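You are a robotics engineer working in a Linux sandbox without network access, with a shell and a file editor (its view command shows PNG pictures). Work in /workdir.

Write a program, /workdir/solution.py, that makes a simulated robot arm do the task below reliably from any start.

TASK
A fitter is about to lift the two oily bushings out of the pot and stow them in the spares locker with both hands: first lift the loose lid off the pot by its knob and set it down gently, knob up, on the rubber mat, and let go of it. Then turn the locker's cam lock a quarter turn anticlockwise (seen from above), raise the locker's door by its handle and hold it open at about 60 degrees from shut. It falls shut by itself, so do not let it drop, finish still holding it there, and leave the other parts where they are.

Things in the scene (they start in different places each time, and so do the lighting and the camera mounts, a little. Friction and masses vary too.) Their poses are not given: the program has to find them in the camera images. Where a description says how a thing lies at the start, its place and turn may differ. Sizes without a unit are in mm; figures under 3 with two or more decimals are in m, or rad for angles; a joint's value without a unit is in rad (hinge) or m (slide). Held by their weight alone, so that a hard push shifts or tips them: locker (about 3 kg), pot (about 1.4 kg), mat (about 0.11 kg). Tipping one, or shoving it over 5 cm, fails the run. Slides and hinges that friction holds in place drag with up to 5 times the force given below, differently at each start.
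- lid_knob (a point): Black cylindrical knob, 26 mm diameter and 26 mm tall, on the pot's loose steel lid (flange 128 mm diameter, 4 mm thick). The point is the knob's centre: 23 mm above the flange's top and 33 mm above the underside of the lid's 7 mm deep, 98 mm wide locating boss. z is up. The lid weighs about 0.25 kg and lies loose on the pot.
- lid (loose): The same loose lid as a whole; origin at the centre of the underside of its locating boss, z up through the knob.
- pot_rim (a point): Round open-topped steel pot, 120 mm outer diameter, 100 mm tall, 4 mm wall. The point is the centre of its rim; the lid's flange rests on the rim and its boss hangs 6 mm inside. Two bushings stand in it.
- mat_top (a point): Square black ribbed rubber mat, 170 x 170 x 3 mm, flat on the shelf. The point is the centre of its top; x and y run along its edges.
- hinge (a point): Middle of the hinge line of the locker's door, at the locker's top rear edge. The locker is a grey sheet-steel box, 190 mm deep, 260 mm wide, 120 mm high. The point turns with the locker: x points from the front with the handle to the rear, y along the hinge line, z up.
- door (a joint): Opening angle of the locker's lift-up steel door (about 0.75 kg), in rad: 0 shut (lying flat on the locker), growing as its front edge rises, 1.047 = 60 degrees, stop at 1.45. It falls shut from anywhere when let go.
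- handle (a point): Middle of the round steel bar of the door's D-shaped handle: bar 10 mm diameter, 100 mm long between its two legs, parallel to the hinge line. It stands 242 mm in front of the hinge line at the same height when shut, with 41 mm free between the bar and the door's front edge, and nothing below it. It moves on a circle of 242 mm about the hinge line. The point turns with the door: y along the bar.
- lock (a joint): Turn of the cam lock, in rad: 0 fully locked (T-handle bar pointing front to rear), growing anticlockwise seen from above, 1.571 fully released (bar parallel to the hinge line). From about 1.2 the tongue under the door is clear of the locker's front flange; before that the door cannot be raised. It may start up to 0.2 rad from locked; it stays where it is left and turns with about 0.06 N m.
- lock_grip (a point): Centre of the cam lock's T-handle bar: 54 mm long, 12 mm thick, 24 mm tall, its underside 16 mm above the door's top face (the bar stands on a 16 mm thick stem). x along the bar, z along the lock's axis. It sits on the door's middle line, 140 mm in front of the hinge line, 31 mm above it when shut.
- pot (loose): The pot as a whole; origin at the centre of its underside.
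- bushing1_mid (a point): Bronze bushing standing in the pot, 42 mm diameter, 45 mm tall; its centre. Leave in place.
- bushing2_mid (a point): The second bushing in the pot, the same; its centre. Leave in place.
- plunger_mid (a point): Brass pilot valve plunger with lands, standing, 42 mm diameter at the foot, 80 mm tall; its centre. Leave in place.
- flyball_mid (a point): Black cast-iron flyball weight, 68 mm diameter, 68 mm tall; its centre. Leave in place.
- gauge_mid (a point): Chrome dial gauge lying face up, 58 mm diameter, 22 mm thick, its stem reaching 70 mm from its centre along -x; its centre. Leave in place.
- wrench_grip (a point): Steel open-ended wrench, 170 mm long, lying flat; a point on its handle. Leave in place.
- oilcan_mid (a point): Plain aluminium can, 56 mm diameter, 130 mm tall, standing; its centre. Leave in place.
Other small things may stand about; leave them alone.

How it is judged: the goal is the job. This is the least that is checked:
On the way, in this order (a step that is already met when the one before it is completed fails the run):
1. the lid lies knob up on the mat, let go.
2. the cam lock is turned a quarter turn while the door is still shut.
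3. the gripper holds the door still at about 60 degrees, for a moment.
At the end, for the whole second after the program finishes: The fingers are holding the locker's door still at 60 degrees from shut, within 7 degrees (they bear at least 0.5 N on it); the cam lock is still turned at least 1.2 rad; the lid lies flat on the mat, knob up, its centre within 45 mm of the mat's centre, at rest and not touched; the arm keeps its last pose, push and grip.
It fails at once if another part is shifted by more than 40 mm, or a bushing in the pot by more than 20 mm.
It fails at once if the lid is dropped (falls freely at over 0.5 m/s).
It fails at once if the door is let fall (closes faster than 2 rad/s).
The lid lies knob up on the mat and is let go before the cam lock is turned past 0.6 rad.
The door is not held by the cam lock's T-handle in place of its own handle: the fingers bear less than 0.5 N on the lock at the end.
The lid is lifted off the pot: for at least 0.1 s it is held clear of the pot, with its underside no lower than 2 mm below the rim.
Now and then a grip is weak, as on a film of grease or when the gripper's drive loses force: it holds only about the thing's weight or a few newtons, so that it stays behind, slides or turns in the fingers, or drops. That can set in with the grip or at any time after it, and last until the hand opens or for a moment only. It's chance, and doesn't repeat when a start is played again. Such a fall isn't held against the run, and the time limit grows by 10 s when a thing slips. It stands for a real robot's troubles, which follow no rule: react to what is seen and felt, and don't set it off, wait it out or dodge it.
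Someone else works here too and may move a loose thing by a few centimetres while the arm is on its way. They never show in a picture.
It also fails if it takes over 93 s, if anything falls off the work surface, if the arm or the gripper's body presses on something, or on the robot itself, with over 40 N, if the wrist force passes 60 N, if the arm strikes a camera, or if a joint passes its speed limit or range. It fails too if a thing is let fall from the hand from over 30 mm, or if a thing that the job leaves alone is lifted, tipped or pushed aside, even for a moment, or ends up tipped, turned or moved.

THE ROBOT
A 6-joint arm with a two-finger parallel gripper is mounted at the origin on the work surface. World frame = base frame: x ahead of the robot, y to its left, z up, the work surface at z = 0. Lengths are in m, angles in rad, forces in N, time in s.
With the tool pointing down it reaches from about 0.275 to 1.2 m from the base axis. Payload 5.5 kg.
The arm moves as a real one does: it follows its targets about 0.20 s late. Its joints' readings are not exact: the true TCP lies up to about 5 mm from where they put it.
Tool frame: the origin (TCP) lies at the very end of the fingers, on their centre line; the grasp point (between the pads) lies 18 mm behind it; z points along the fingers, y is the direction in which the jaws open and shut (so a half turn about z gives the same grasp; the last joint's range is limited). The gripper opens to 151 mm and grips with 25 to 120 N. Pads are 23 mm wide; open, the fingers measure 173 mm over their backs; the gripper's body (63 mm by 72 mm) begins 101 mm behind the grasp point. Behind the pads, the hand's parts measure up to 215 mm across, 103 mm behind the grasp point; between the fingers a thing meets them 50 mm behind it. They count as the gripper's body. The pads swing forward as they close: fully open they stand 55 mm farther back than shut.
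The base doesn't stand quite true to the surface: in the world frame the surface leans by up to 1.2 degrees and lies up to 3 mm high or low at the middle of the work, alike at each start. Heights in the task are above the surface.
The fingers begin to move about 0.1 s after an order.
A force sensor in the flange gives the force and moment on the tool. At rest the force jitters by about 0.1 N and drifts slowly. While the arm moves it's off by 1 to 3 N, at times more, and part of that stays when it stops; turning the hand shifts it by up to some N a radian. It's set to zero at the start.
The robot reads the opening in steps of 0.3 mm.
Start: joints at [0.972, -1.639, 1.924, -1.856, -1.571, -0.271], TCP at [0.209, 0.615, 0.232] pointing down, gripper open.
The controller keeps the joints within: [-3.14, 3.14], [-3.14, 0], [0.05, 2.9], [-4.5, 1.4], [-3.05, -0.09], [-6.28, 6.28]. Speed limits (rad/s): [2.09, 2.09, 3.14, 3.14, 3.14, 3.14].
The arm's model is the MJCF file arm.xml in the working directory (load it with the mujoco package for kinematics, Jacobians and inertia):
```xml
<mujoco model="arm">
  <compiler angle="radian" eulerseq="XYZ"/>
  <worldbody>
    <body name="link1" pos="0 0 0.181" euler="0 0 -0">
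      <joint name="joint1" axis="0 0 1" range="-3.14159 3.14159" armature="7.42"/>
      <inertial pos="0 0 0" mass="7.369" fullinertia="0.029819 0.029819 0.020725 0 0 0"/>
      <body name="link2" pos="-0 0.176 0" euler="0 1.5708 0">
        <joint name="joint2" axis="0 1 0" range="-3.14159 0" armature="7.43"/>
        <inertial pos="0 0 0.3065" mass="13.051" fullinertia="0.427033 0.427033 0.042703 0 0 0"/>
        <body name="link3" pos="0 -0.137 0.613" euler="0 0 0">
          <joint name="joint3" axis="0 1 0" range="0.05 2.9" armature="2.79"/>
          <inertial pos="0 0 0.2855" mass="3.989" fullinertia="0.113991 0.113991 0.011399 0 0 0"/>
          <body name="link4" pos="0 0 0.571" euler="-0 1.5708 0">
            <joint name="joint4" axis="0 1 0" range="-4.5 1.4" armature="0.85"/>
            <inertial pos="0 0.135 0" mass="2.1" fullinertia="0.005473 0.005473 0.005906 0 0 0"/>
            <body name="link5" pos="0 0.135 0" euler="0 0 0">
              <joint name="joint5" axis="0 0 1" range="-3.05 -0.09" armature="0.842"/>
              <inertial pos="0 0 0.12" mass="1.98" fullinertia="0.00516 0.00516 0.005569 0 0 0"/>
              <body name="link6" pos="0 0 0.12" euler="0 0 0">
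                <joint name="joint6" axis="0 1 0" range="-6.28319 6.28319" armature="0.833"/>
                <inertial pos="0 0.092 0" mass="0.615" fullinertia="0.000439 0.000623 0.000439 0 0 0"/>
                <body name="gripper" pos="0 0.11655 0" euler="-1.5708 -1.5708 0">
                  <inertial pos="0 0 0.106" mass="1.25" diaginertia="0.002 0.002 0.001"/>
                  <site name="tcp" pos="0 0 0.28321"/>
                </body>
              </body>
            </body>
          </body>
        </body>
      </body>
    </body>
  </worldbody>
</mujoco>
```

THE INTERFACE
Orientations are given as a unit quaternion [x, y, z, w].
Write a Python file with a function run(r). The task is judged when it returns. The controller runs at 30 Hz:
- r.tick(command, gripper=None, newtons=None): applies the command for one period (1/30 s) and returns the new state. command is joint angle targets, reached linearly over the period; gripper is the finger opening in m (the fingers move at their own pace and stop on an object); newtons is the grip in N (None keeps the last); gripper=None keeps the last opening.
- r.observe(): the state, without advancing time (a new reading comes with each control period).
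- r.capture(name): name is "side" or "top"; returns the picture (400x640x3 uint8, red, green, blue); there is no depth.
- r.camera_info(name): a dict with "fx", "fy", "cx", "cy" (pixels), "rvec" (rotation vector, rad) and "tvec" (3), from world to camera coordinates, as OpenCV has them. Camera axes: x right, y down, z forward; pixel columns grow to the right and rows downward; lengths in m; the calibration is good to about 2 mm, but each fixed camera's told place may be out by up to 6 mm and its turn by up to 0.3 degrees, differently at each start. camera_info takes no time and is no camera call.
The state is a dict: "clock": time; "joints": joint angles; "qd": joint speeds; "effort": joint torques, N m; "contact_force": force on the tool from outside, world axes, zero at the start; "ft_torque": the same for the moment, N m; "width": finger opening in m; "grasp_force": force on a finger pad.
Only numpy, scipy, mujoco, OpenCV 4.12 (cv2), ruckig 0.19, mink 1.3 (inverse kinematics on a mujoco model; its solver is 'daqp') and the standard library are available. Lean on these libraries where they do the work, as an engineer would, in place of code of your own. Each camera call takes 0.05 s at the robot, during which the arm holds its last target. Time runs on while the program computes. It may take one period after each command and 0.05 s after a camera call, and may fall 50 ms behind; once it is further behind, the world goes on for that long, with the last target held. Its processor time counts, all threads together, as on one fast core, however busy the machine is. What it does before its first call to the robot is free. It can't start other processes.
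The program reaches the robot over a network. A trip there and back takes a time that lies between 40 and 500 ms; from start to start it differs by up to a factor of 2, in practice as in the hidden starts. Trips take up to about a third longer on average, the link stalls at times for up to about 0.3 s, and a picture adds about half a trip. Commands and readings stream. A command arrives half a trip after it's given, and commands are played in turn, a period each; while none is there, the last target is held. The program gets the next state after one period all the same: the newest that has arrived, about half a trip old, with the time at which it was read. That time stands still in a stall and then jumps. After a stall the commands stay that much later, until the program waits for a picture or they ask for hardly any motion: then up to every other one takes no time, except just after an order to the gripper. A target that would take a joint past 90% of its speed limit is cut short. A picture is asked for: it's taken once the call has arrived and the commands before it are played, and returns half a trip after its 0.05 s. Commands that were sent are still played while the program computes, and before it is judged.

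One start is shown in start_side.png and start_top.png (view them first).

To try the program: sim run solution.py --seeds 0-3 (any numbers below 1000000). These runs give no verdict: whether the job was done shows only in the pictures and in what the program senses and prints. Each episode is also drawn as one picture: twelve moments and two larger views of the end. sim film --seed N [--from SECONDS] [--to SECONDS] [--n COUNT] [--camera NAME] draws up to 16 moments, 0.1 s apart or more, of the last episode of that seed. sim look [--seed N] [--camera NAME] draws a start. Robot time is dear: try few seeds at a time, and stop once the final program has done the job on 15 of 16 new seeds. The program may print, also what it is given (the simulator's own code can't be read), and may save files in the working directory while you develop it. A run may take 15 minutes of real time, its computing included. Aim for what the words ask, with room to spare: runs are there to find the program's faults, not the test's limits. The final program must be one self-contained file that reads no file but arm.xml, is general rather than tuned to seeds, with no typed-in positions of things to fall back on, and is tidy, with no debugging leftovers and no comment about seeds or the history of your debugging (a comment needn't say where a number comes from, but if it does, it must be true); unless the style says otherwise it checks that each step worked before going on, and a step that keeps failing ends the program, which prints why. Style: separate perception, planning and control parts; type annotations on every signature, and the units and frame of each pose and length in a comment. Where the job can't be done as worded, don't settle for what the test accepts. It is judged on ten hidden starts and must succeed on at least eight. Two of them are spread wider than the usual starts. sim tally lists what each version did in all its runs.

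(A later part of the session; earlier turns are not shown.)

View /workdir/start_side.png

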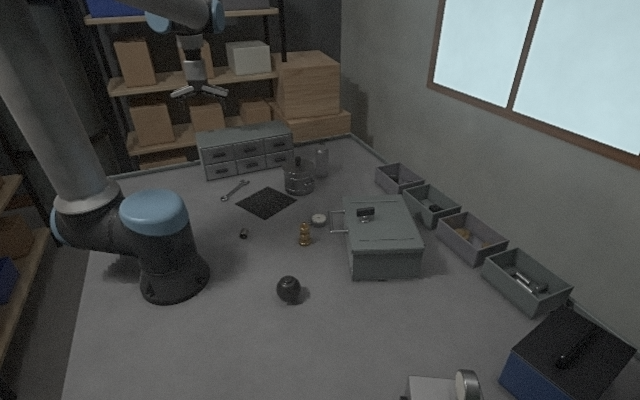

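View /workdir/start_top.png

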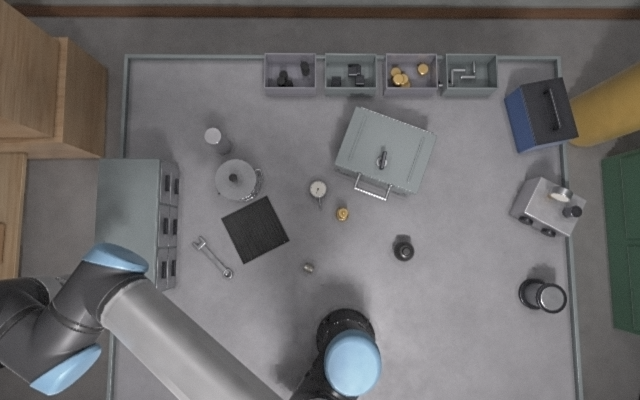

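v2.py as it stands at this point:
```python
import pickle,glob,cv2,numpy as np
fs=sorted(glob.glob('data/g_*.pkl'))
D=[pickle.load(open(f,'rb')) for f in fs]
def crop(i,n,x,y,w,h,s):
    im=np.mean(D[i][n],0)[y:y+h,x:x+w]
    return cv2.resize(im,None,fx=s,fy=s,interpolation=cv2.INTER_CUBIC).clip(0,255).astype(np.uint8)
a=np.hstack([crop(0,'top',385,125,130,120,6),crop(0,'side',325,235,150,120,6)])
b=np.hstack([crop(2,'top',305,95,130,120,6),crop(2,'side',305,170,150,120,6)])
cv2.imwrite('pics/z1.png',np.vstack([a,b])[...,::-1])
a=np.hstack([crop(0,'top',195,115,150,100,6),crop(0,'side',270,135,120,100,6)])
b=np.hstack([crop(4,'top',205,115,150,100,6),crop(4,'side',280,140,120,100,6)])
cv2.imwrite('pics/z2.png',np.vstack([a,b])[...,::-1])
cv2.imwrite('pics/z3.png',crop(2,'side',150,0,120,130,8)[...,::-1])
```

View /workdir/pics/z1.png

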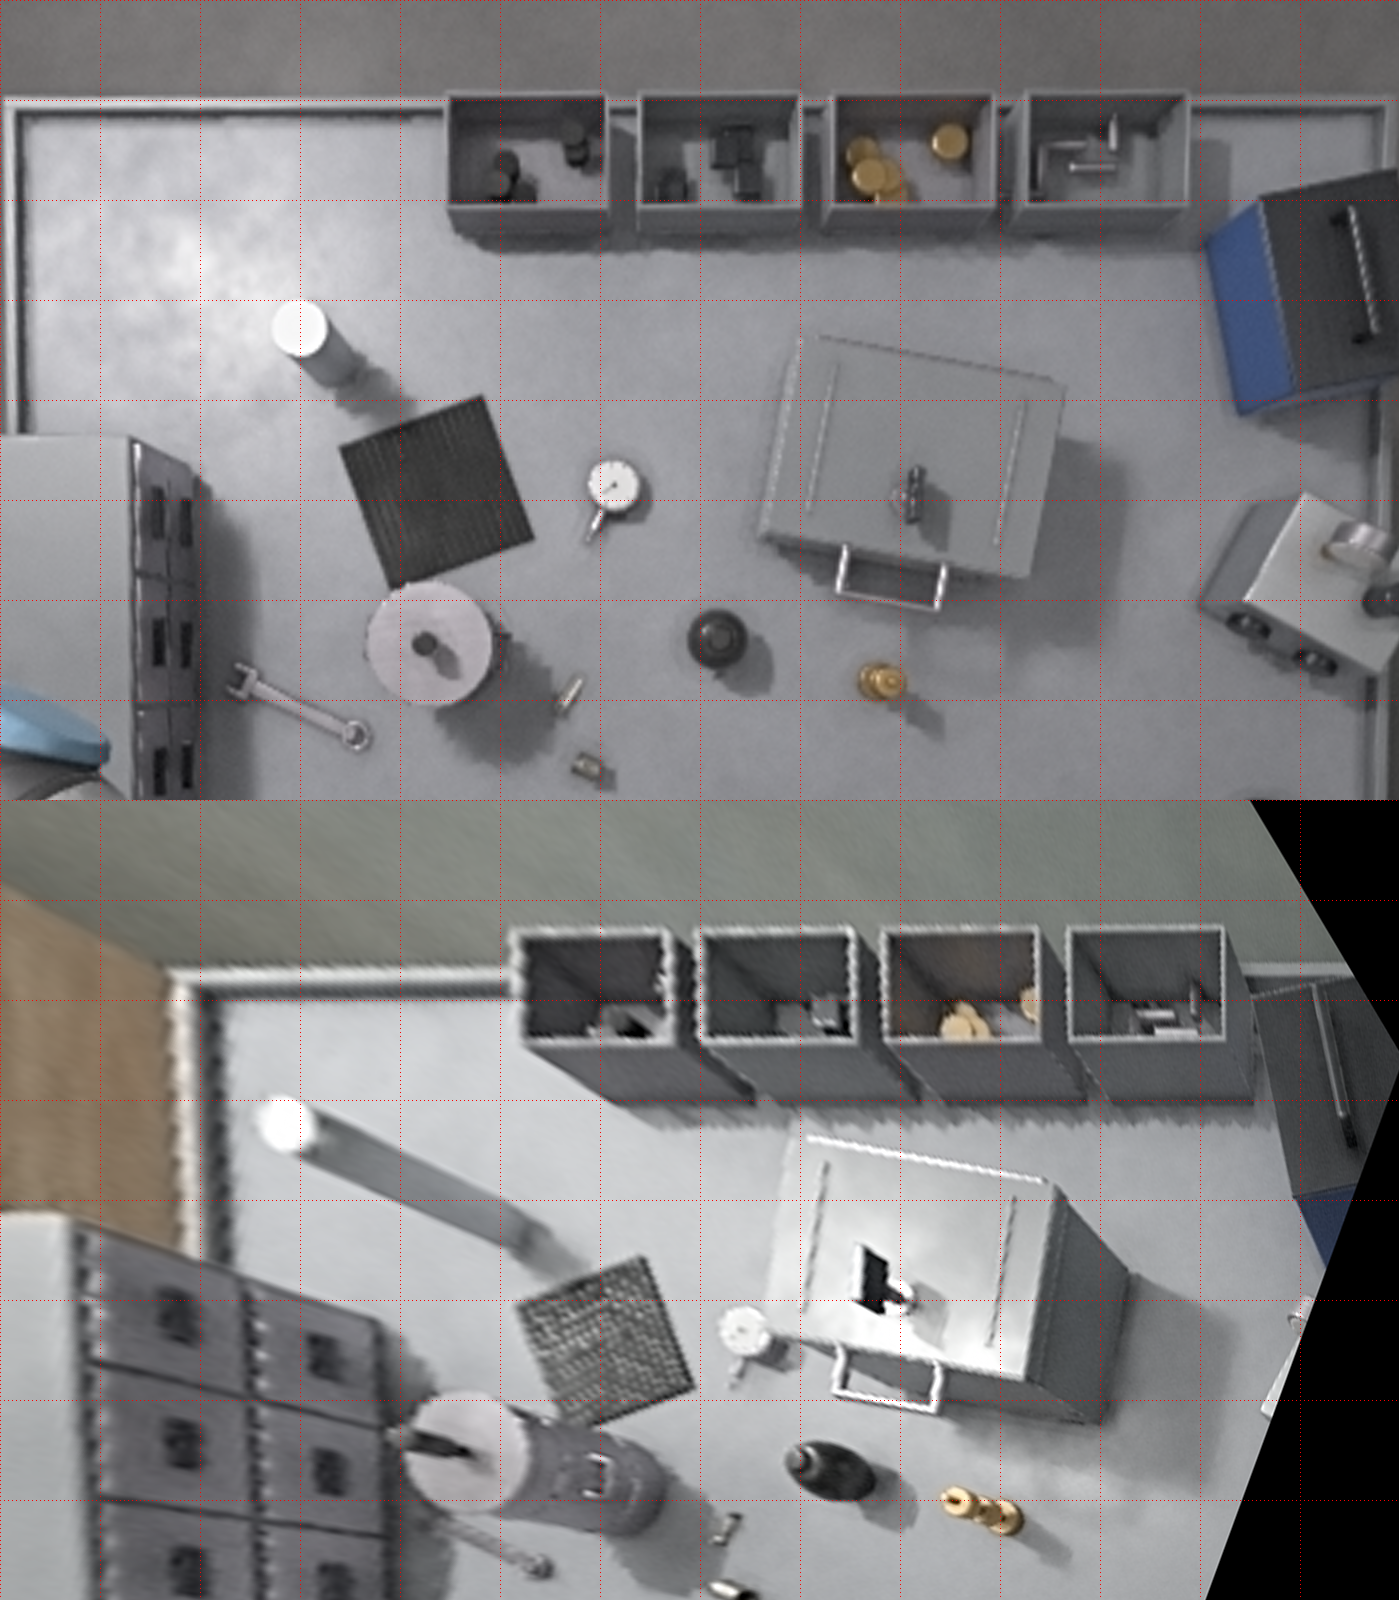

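```bash
cd /workdir; cat > per.py <<'E'
from __future__ import annotations
from dataclasses import dataclass, field
from typing import Callable, Sequence
import cv2, numpy as np
from scipy.optimize import least_squares
from scipy.spatial.transform import Rotation
Array=np.ndarray
STEP, DARK, LINE = 0,1,2
class Camera:
    def __init__(s,info):
        s.K=np.array([[info['fx'],0,info['cx']],[0,info['fy'],info['cy']],[0,0,1.]])
        s.R=cv2.Rodrigues(np.asarray(info['rvec'],float))[0]; s.c=-s.R.T@np.asarray(info['tvec'],float)
    def project(s,p):
        h=(p-s.c)@(s.K@s.R).T
        return h[...,:2]/h[...,2:]
    def at_height(s,px,z):
        ray=np.concatenate([px,np.ones_like(px[...,:1])],-1)@np.linalg.inv(s.K@s.R).T
        return s.c+ray*((z-s.c[2])/ray[...,2:])
class View:
    def __init__(s,cam,img):
        s.cam=cam; f=img.astype(np.float32)
        s.img=cv2.GaussianBlur(np.log(f+0.4*float(np.median(f[::4,::4]))),(0,0),0.6)
def place(pose,pts):
    pose=np.asarray(pose); sh=pose.shape[:-1]+(1,)*(pts.ndim-1)
    x,y,z,a=(pose[...,i].reshape(sh) for i in range(4)); c,s=np.cos(a),np.sin(a)
    return np.stack([x+c*pts[...,0]-s*pts[...,1],y+s*pts[...,0]+c*pts[...,1],z+pts[...,2]],-1)
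def box(c,size): return np.array(c)+np.array([[i,j,k] for i in(-.5,.5) for j in(-.5,.5) for k in(-.5,.5)])*size
def cyl(r,*zs,n=24):
    a=np.arange(n)*2*np.pi/n
    return np.vstack([np.c_[r*np.cos(a),r*np.sin(a),np.full(n,z)] for z in zs])
@dataclass
class Part:
    v:Array; kind:int; w:float=1.; piece:float=8.
def outline(cam,parts,pose):
    E,Kd,W=[],[],[]
    for p in parts:
        px=cam.project(place(pose,p.v))
        if p.kind==LINE: chain=np.arange(len(px))
        else:
            h=cv2.convexHull(px.astype(np.float32),returnPoints=False).ravel(); chain=np.r_[h,h[0]]
        L=np.linalg.norm(np.diff(px[chain],axis=0),axis=1); s=np.r_[0,np.cumsum(L)]
        if L.max()>p.piece and len(p.v)<=8:
            cuts=np.unique(np.concatenate([np.linspace(a,b,int(np.ceil((b-a)/p.piece))+1) for a,b in zip(s[:-1],s[1:])]))
        else: cuts=np.linspace(0,s[-1],int(np.ceil(s[-1]/p.piece))+1)
        q=np.stack([np.interp(cuts,s,p.v[chain,i]) for i in range(3)],-1)
        E.append(np.stack([q[:-1],q[1:]],1)); Kd.append(np.full(len(q)-1,p.kind)); W.append(p.w*np.diff(cuts))
    return np.concatenate(E),np.concatenate(Kd),np.concatenate(W)
def profiles(view,ends,kind,reach,step):
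    t=ends[...,1,:]-ends[...,0,:]; n=t[...,::-1]*[1,-1]; n/=np.linalg.norm(n,axis=-1,keepdims=True)+1e-9
    m=int(round(2/step)); k=int(round(reach/step)); off=np.arange(-k-m,k+m+1)*step
    al=np.array([.125,.375,.625,.875])
    g=(ends[...,0,None,None,:]+t[...,None,None,:]*al[:,None,None]+n[...,None,None,:]*off[:,None]).astype(np.float32)
    flat=g.reshape(-1,ends.shape[-3]*4*len(off),2)
    v=cv2.remap(view.img,flat,None,cv2.INTER_LINEAR,borderMode=cv2.BORDER_REPLICATE).reshape(g.shape[:-1]+(3,)).mean(-3)
    h=m//2; N=len(off)
    d=v[...,m+h:N-m+h,:]-v[...,m-h:N-m-h,:]
    r=v[...,m:N-m,:]-0.5*(v[...,2*m:,:]+v[...,:N-2*m,:])
    kk=kind[:,None]
    st=np.where(kk==DARK,np.maximum(d.mean(-1),0),np.where(kk==LINE,np.maximum(r.mean(-1),0),np.sqrt((d*d).mean(-1))))
    return st,off[m:N-m],n
SAT=np.array([0.04,0.15,0.04])
def support(view,ol,poses,reach=2):
    E,K,W=ol
    st,_,_=profiles(view,view.cam.project(place(poses,E)),K,reach,1.)
    s=st.max(-1)**2
    return (s/(s+SAT[K]**2))@W/W.sum()
def measure(view,parts,pose,reach):
    E,K,W=outline(view.cam,parts,pose); ends=view.cam.project(place(pose,E))
    st,off,n=profiles(view,ends,K,reach,0.5)
    pk=(st[:,1:-1]>=st[:,:-2])&(st[:,1:-1]>st[:,2:])
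    sc=pk*np.sqrt(st[:,1:-1])*np.exp(-0.5*(off[1:-1]/(0.6*reach))**2)
    i=sc.argmax(1)+1; r=np.arange(len(i)); a,b,c=st[r,i-1],st[r,i],st[r,i+1]
    d=off[i]+0.25*(a-c)/np.minimum(a-2*b+c,-1e-9)
    ok=sc.max(1)>0
    w=W*b*b/(b*b+SAT[K]**2)
    return E.mean(1)[ok],(ends.mean(1)+n*d[:,None])[ok],n[ok],w[ok]
def refine(views,parts,pose,sigma,reaches=(4,3,2,2)):
    p0=np.array(pose,float); pose=p0.copy()
    for reach in reaches:
        M=[measure(v,parts,pose,reach) for v in views]
        def res(p): return np.concatenate([((v.cam.project(place(p,m[0]))-m[1])*m[2]).sum(1) for v,m in zip(views,M)])
        w=np.concatenate([m[3] for m in M])/8
        for it in range(4):
            r=res(pose); J=np.stack([(res(pose+1e-5*e)-r)/1e-5 for e in np.eye(4)],1)
            ww=w/(1+(r/(0.3*reach))**2)/0.5**2
            pose-=np.linalg.solve(J.T@(J*ww[:,None])+np.diag(1/np.square(sigma)),J.T@(ww*r)+(pose-p0)/np.square(sigma))
    return pose
def blobs(view,z,count,s=2.4):
    g=view.img.mean(2); d=cv2.GaussianBlur(g,(0,0),2*s)-cv2.GaussianBlur(g,(0,0),s)
    v,u=np.nonzero((d==cv2.dilate(d,np.ones((9,9),np.uint8)))&(d>0.025))
    p=view.cam.at_height(np.c_[u,v].astype(float),z); r=np.hypot(p[:,0],p[:,1])
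    ok=(r>0.2)&(r<1.0)&(p[:,0]>0)
    return p[ok][np.argsort(-d[v,u][ok])[:count]]
# origins: knob centre; T-bar centre
LID=[Part(cyl(.013,-.013,.013),DARK,2.5,3.),Part(cyl(.064,-.023,n=48),STEP,1,5.)]
DT=-.028
DOOR=[Part(np.array([[x,y,DT] for x in(-.056,.141) for y in(-.133,.133)]),STEP,1,12.),
  Part(np.array([[-.058,-.05,-.031],[-.102,-.05,-.031],[-.102,.05,-.031],[-.058,.05,-.031]]),LINE,2.,8.)]
def bar(a): return Part(place([0,0,0,a],box([0,0,0],[.054,.012,.024])),DARK,2.,6.)
MAT=[Part(np.array([[x,y,0] for x in(-.085,.085) for y in(-.085,.085)]),DARK,1,10.)]
def find_lid(V,z=.127):
    c=blobs(V[0],z,80); P=np.c_[c,np.zeros(len(c))]
    sc=np.array([support(V[0],outline(V[0].cam,LID,p),p,2) for p in P])
    out=[]
    for p in P[np.argsort(-sc)[:4]]:
        q=refine(V[:1],LID,p,[.01,.01,1e-4,1e-4],(3,2)); q2=refine(V[1:],LID,q,[.01,.01,1e-4,1e-4])
        out.append(([float(support(v,outline(v.cam,LID,x),x,0)) for v,x in zip(V,(q,q2))],q,q2))
    return sorted(out,key=lambda o:-sum(o[0]))
def find_locker(V,z=.151):
    c=blobs(V[0],z,80); a=np.arange(0,2*np.pi,.06)
    g=V[1].img.mean(2)
    ol=outline(V[0].cam,DOOR,[.6,0,z,0])
    best=[]
    for p in c:
        P=np.c_[np.tile(p,(len(a),1)),a]; s=support(V[0],ol,P,2); best.append((s.max(),P[s.argmax()]))
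    best.sort(key=lambda b:-b[0]); out=[]
    for s,p in best[:6]:
        M=DOOR+[bar(.1)]
        q=refine(V[:1],M,p,[.01,.01,1e-4,.1]); q2=refine(V[1:],M,q,[.01,.01,1e-4,.1],(6,4,3,2,2))
        out.append(([float(support(v,outline(v.cam,M,x),x,0)) for v,x in zip(V,(q,q2))],q,q2))
    return sorted(out,key=lambda o:-sum(o[0]))
def find_mat(V):
    c=blobs(V[0],.003,8,12.); a=np.arange(0,np.pi/2,.1); out=[]
    ol=outline(V[0].cam,MAT,[.5,0,0,0])
    for p in c:
        P=np.c_[np.tile(p,(len(a),1)),a]; s=support(V[0],ol,P,6)
        q=refine(V[:1],MAT,P[s.argmax()],[.03,.03,1e-4,.3],(8,6,4,2))
        out.append(([float(support(V[0],ol,q,0))],q,q))
    return sorted(out,key=lambda o:-sum(o[0]))
def draw(img,cam,parts,pose,half,size=400):
    c=cam.project(np.array(pose[:3])); s=size/(2*half)
    A=np.array([[s,0,size/2-s*c[0]],[0,s,size/2-s*c[1]]])
    im=cv2.warpAffine(img,A,(size,size),flags=cv2.INTER_CUBIC)
    E,_,_=outline(cam,parts,pose)
    for p in cam.project(place(pose,E)).reshape(-1,2): cv2.circle(im,tuple(np.round((A@np.r_[p,1])*8).astype(int)),10,(255,0,0),-1,cv2.LINE_AA,3)
    return im
if __name__=='__main__':
    import pickle,glob,time
    np.set_printoptions(precision=4,suppress=True)
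    rows=[]
    for f in sorted(glob.glob('data/g_*.pkl')):
        d=pickle.load(open(f,'rb')); V=[View(Camera(d[n+'_info']),d[n][0]) for n in('top','side')]
        row=[]
        for fn,M,h in((find_lid,LID,30),(find_locker,DOOR+[bar(.1)],75),(find_mat,MAT,45)):
            t=time.process_time(); o=fn(V); print(fn.__name__,'%.2f'%(time.process_time()-t),np.round(o[0][0],2),np.round(o[1][0],2),o[0][1],o[0][2]-o[0][1])
            for v,n,p in list(zip(V,('top','side'),o[0][1:]))[:len(o[0][0])]: row.append(draw(d[n][0],v.cam,M,p,h,380))
        rows.append(np.hstack(row))
    cv2.imwrite('pics/z1.png',np.vstack(rows[:4])[...,::-1]);cv2.imwrite('pics/z2.png',np.vstack(rows[4:8])[...,::-1])
E
python per.py
```

View /workdir/pics/z1.png

View /workdir/pics/z2.png

```text
find_lid 0.10 [0.95 0.84] [0.56 0.43] [ 0.5304  0.3489  0.127  -0.    ] [-0.0055  0.0064  0.      0.    ]
find_locker 0.84 [0.47 0.41] [0.35 0.37] [0.2133 0.6687 0.151  2.6005] [-0.0095 -0.0181 -0.      0.0572]
find_mat 0.09 [0.91] [0.49] [0.6464 0.1351 0.003  1.1025] [0. 0. 0. 0.]
find_lid 0.10 [0.87 0.73] [0.57 0.37] [0.4244 0.3598 0.127  0.    ] [-0.0074 -0.0066 -0.      0.    ]
find_locker 0.90 [0.38 0.8 ] [0.46 0.38] [ 0.5031 -0.153   0.151   0.2093] [-0.0194 -0.0029  0.      0.0104]
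find_mat 0.09 [0.91] [0.28] [0.6809 0.1839 0.003  0.0348] [0. 0. 0. 0.]
find_lid 0.10 [0.89 0.58] [0.53 0.54] [0.3577 0.3015 0.127  0.    ] [ 0.0061 -0.0178 -0.     -0.    ]
find_locker 0.87 [0.4  0.36] [0.42 0.33] [0.1624 0.7223 0.151  5.6356] [ 0.0115 -0.0077 -0.      0.12  ]
find_mat 0.09 [0.89] [0.37] [0.5903 0.2569 0.003  1.2476] [0. 0. 0. 0.]
find_lid 0.10 [0.85 0.73] [0.61 0.64] [0.3568 0.2736 0.127  0.    ] [-0.0006 -0.0062 -0.      0.    ]
find_locker 0.88 [0.54 0.78] [0.38 0.32] [ 0.5076 -0.2087  0.151   6.0873] [-0.0063  0.0095  0.     -0.0026]
find_mat 0.09 [0.92] [0.69] [0.5285 0.2821 0.003  0.3473] [0. 0. 0. 0.]
find_lid 0.10 [0.88 0.69] [0.52 0.41] [0.5423 0.2686 0.127  0.    ] [0.001  0.0044 0.     0.    ]
find_locker 0.84 [0.86 0.69] [0.49 0.67] [ 0.5303 -0.1877  0.151   5.9623] [ 0.0044  0.0014  0.     -0.0009]
find_mat 0.09 [0.87] [0.4] [0.5567 0.1209 0.003  0.0881] [0. 0. 0. 0.]
find_lid 0.10 [0.77 0.75] [0.55 0.41] [0.687  0.1924 0.127  0.    ] [ 0.0061  0.0158  0.     -0.    ]
find_locker 0.85 [0.4 0.8] [0.41 0.5 ] [ 0.4985 -0.187   0.151   0.0471] [-0.0136  0.0044  0.      0.0121]
find_mat 0.09 [0.89] [0.25] [0.3979 0.3949 0.003  0.119 ] [0. 0. 0. 0.]
find_lid 0.10 [0.84 0.7 ] [0.53 0.46] [0.579 0.321 0.127 0.   ] [ 0.0052  0.008   0.     -0.    ]
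find_locker 0.85 [0.51 0.79] [0.34 0.43] [ 0.5581 -0.134   0.151   0.2078] [ 0.0009  0.0116  0.     -0.0111]
find_mat 0.09 [0.89] [0.4] [0.3842 0.2145 0.003  0.1129] [0. 0. 0. 0.]
find_lid 0.09 [0.88 0.84] [0.58 0.51] [0.4125 0.2084 0.127  0.    ] [-0.0032  0.0048  0.      0.    ]
find_locker 0.74 [0.4  0.43] [0.45 0.26] [0.7613 0.145  0.151  4.214 ] [-0.0022 -0.0099 -0.     -0.0094]
find_mat 0.07 [0.92] [0.19] [0.6333 0.2771 0.003  0.0498] [0. 0. 0. 0.]
```

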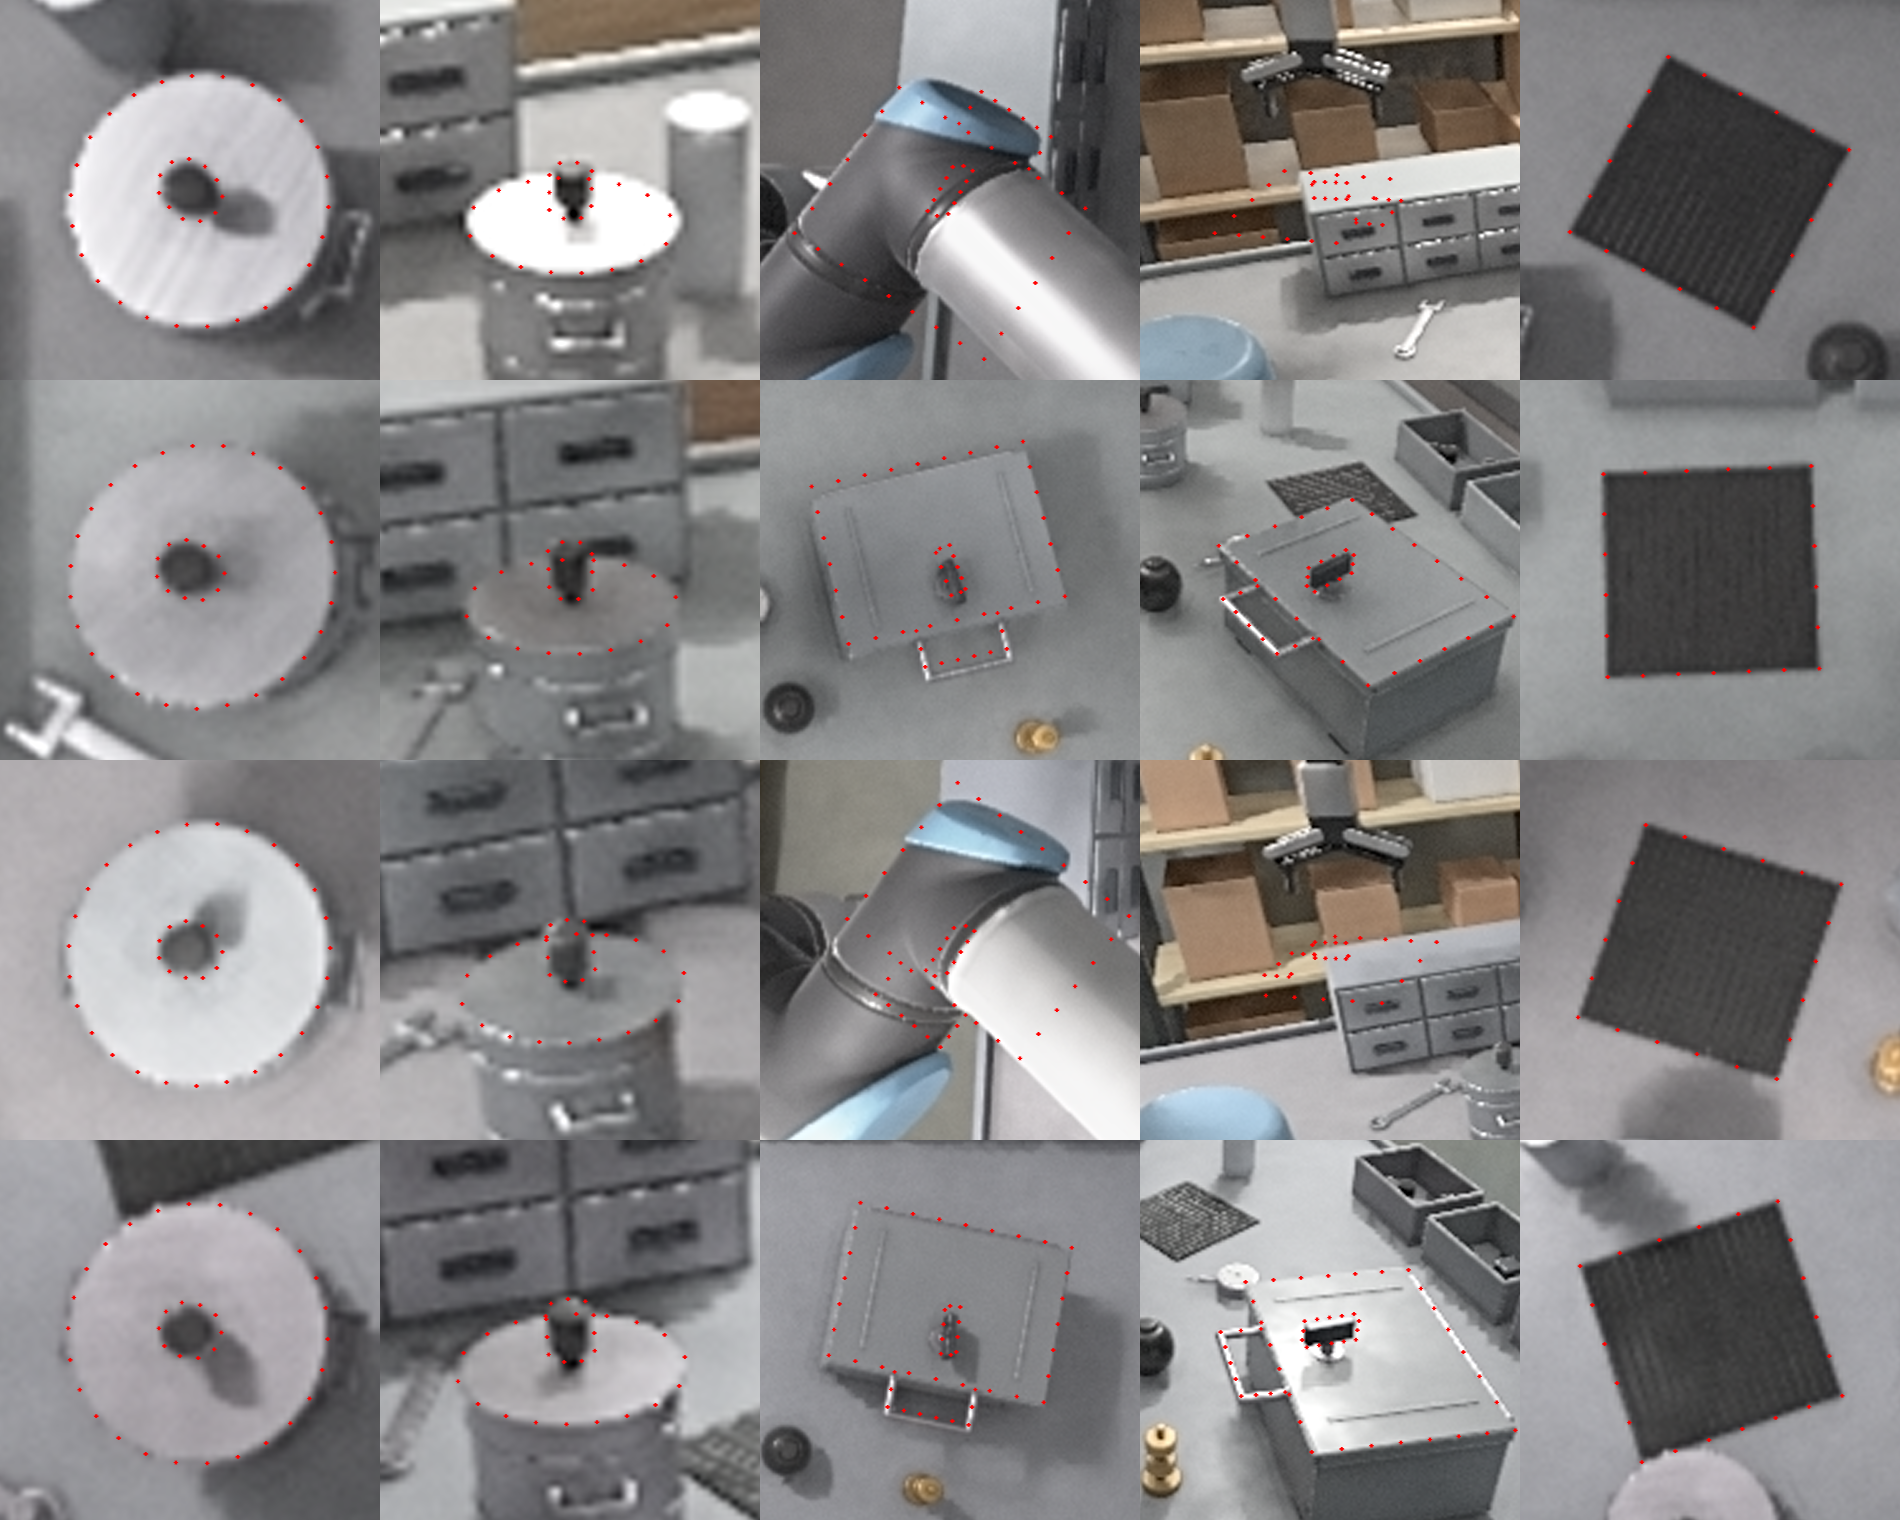

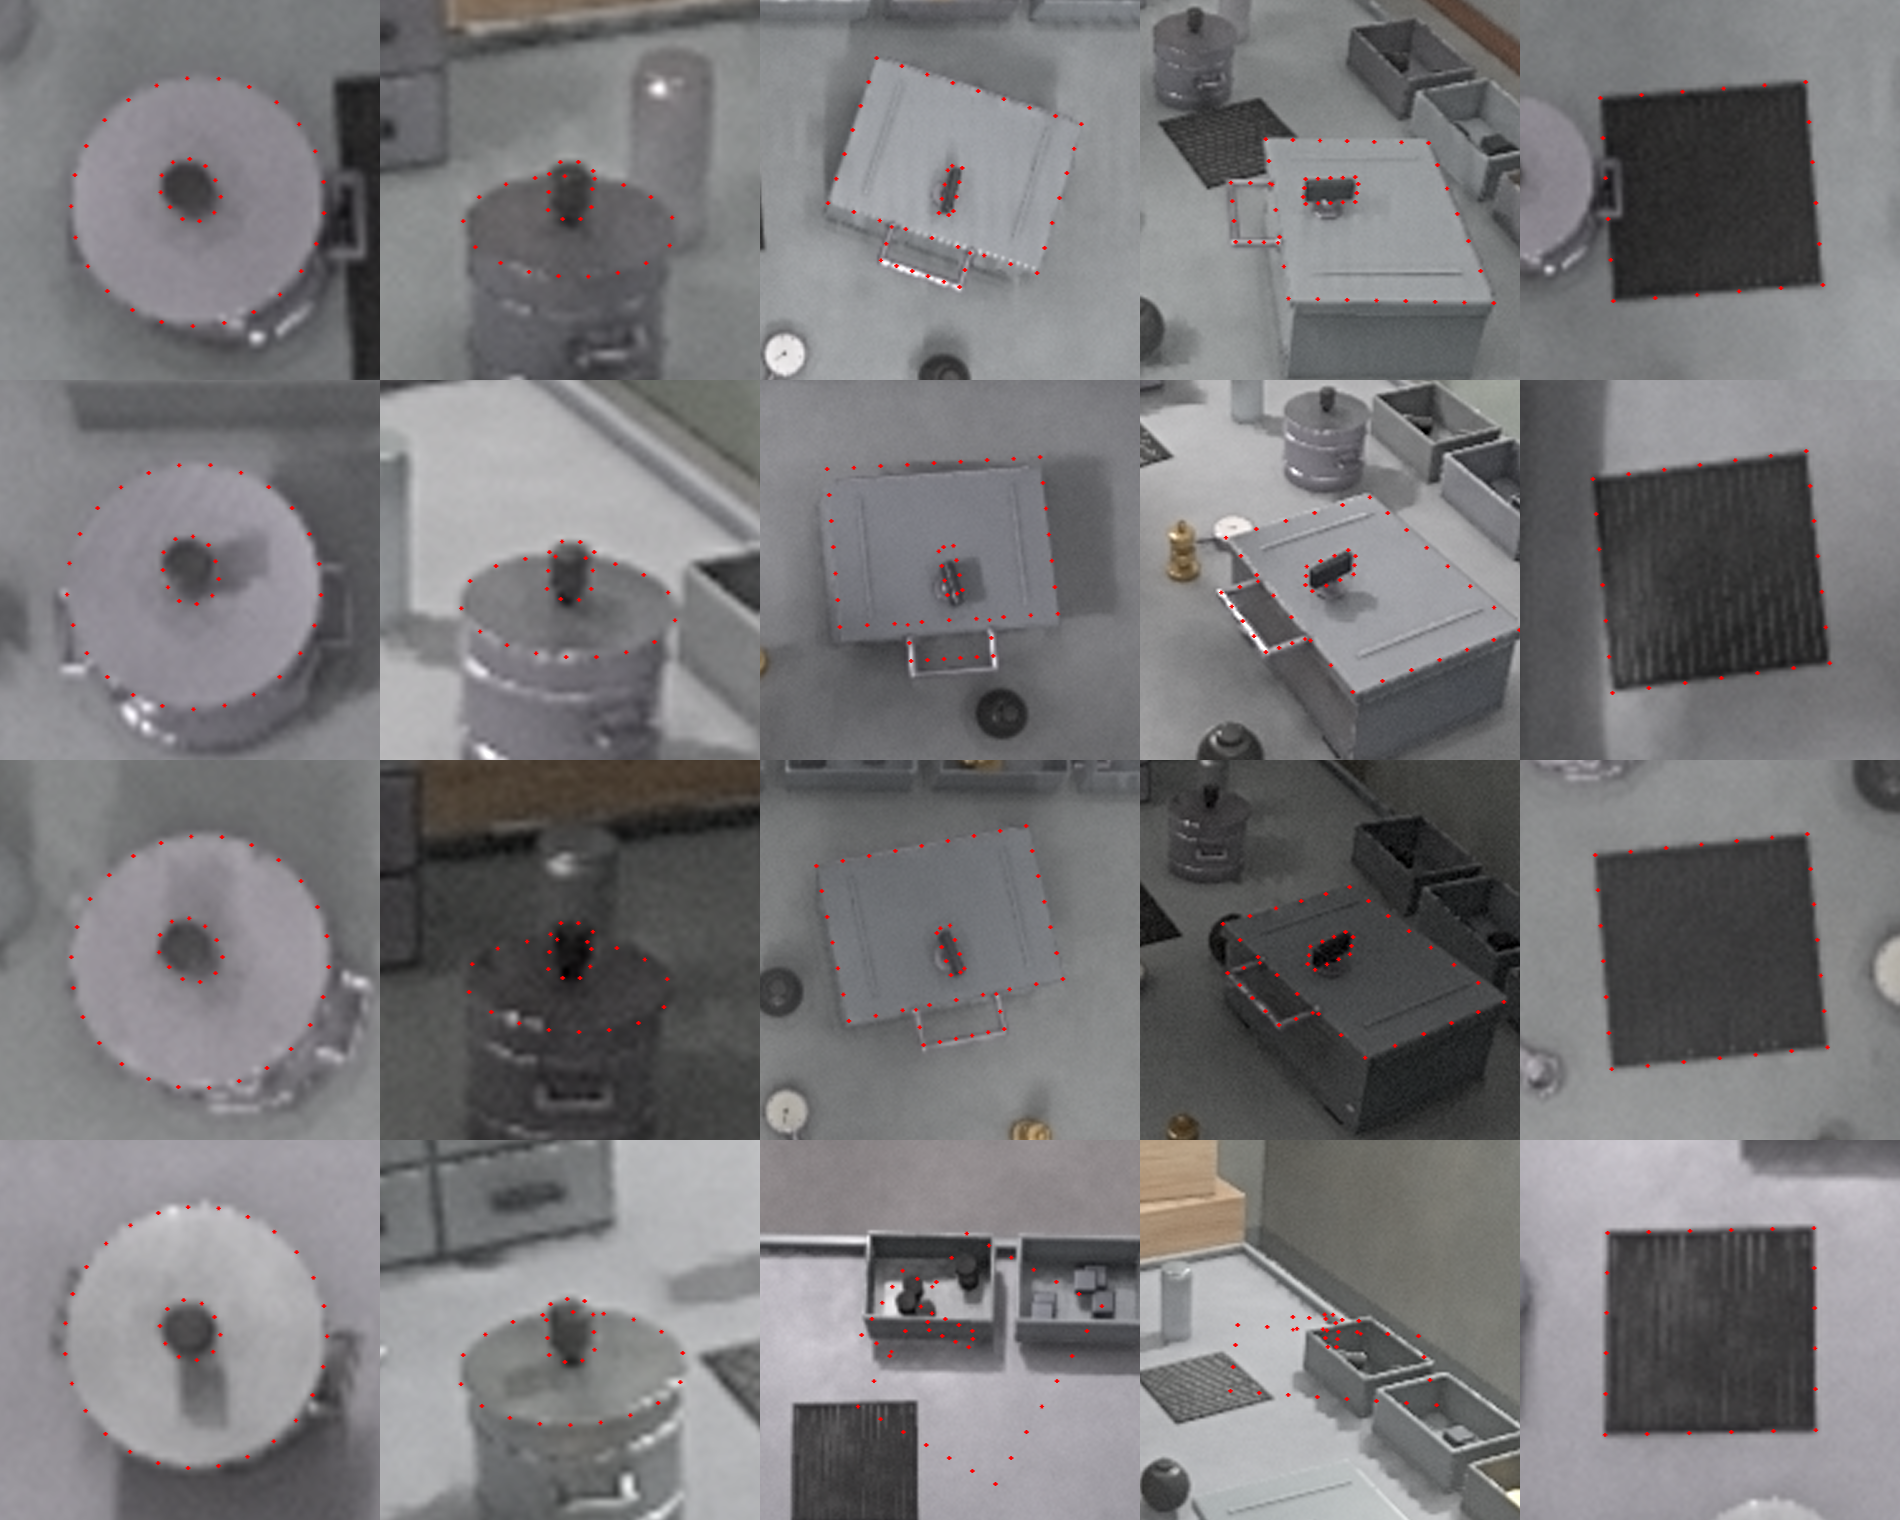

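```bash
cd /workdir; python - <<'E'
s=open('per.py').read()
a=s.index('def find_locker'); b=s.index('def find_mat')
s=s[:a]+'''def grid(p,r,n):
    g=np.linspace(-r,r,n); return p+np.array([[x,y,0,0] for x in g for y in g])
def find_locker(V,z=.151):
    c=blobs(V[1],z,60,3.); a=np.arange(0,2*np.pi,.07)
    ring=np.vstack([cyl(r,DT) for r in(.04,.05)])+[.01,0,0]*np.array([0,0,0])
    rough=[]
    for v in V[:1]:
        px=v.cam.project(c[:,None]+ring).astype(np.float32)
        rough.append(cv2.remap(v.img,px,None,cv2.INTER_LINEAR).std(1).mean(-1))
    g=V[0].img.mean(2); dog=cv2.dilate(cv2.GaussianBlur(g,(0,0),6)-cv2.GaussianBlur(g,(0,0),2),np.ones((11,11),np.uint8))
    dk=cv2.remap(dog,V[0].cam.project(c)[None].astype(np.float32),None,cv2.INTER_LINEAR)[0]
    order=np.argsort(-dk/(rough[0]+.02))[:8]
    out=[]
    for k,p in enumerate(c[order]):
        ol=outline(V[1].cam,DOOR,np.r_[p,0])
        P=np.c_[np.tile(p,(len(a),1)),a]; s=support(V[1],ol,P,2); p=P[s.argmax()]
        M=DOOR+[bar(.1)]
        q2=refine(V[1:],M,p,[.01,.01,1e-4,.1])
        P=grid(q2,.021,15); s=support(V[0],outline(V[0].cam,M,q2),P,0)
        q=refine(V[:1],M,P[s.argmax()],[.01,.01,1e-4,.1],(2,2,2))
        out.append(([float(support(v,outline(v.cam,M,x),x,0)) for v,x in zip(V,(q,q2))],q,q2)); 
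    print('rank',np.argmax([sum(o[0]) for o in out]))
    return sorted(out,key=lambda o:-sum(o[0]))
'''+s[b:]
open('per.py','w').write(s)
E
python per.py | grep -v -e lid -e mat
cat > avg.py <<'E'
from per import *
import pickle,glob
acc=[[],[]]
for f in sorted(glob.glob('data/g_*.pkl')):
    d=pickle.load(open(f,'rb')); V=[View(Camera(d[n+'_info']),d[n][0]) for n in('top','side')]
    o=find_locker(V)[0]
    X,Y=np.meshgrid(np.arange(.18,-.14,-.0005),np.arange(.18,-.18,-.0005),indexing='ij')
    for k in (0,1):
        px=V[k].cam.project(place(o[1+k],np.stack([X,Y,np.full_like(X,DT)],-1))).astype(np.float32)
        im=cv2.remap(np.log(d[('top','side')[k]][0].astype(np.float32)+20),px,None,cv2.INTER_CUBIC).mean(2); acc[k].append(im-im[200:300,300:400].mean())
im=np.hstack([np.mean(a,0) for a in acc]); im=(128+im*300).clip(0,255).astype(np.uint8)
im=cv2.cvtColor(im,cv2.COLOR_GRAY2BGR)
for o in (0,720):
  for x in(.141,-.056,-.102): im[int(round((.18-x)/.0005)),o:o+720:8]=(0,0,255)
  for y in(.133,-.133,.05,-.05,.095,-.095): im[::8,o+int(round((.18-y)/.0005))]=(0,0,255)
cv2.imwrite('pics/z3.png',im)
E
python avg.py >/dev/null
```

View /workdir/pics/z3.png

```text
rank 6
find_locker 0.30 [0.78 0.44] [0.26 0.51] [ 0.4895 -0.3373  0.151   6.1545] [-0.0111  0.0117 -0.     -0.0019]
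rank 0
find_locker 0.26 [0.7 0.8] [0.27 0.47] [ 0.4916 -0.155   0.151   0.2211] [-0.0079 -0.0009 -0.     -0.001 ]
rank 6
find_locker 0.26 [0.53 0.5 ] [0.3  0.31] [ 0.5809 -0.0816  0.151   0.6648] [-0.0097 -0.0223 -0.      0.014 ]
rank 3
find_locker 0.25 [0.77 0.55] [0.24 0.43] [ 0.4997 -0.2074  0.151   6.0921] [-0.009   0.01    0.     -0.0039]
rank 0
find_locker 0.26 [0.86 0.69] [0.86 0.58] [ 0.5302 -0.1877  0.151   5.9623] [ 0.0046  0.0014 -0.     -0.0027]
rank 0
find_locker 0.24 [0.76 0.64] [0.37 0.44] [ 0.4835 -0.1878  0.151   6.3427] [-0.001   0.0022 -0.     -0.0564]
rank 0
find_locker 0.24 [0.61 0.79] [0.22 0.59] [ 0.553 -0.135  0.151  0.21 ] [ 0.006   0.0127 -0.     -0.0135]
rank 0
find_locker 0.25 [0.78 0.74] [0.78 0.33] [ 0.4864 -0.262   0.151   6.2605] [-0.0004  0.0095 -0.     -0.0105]
```

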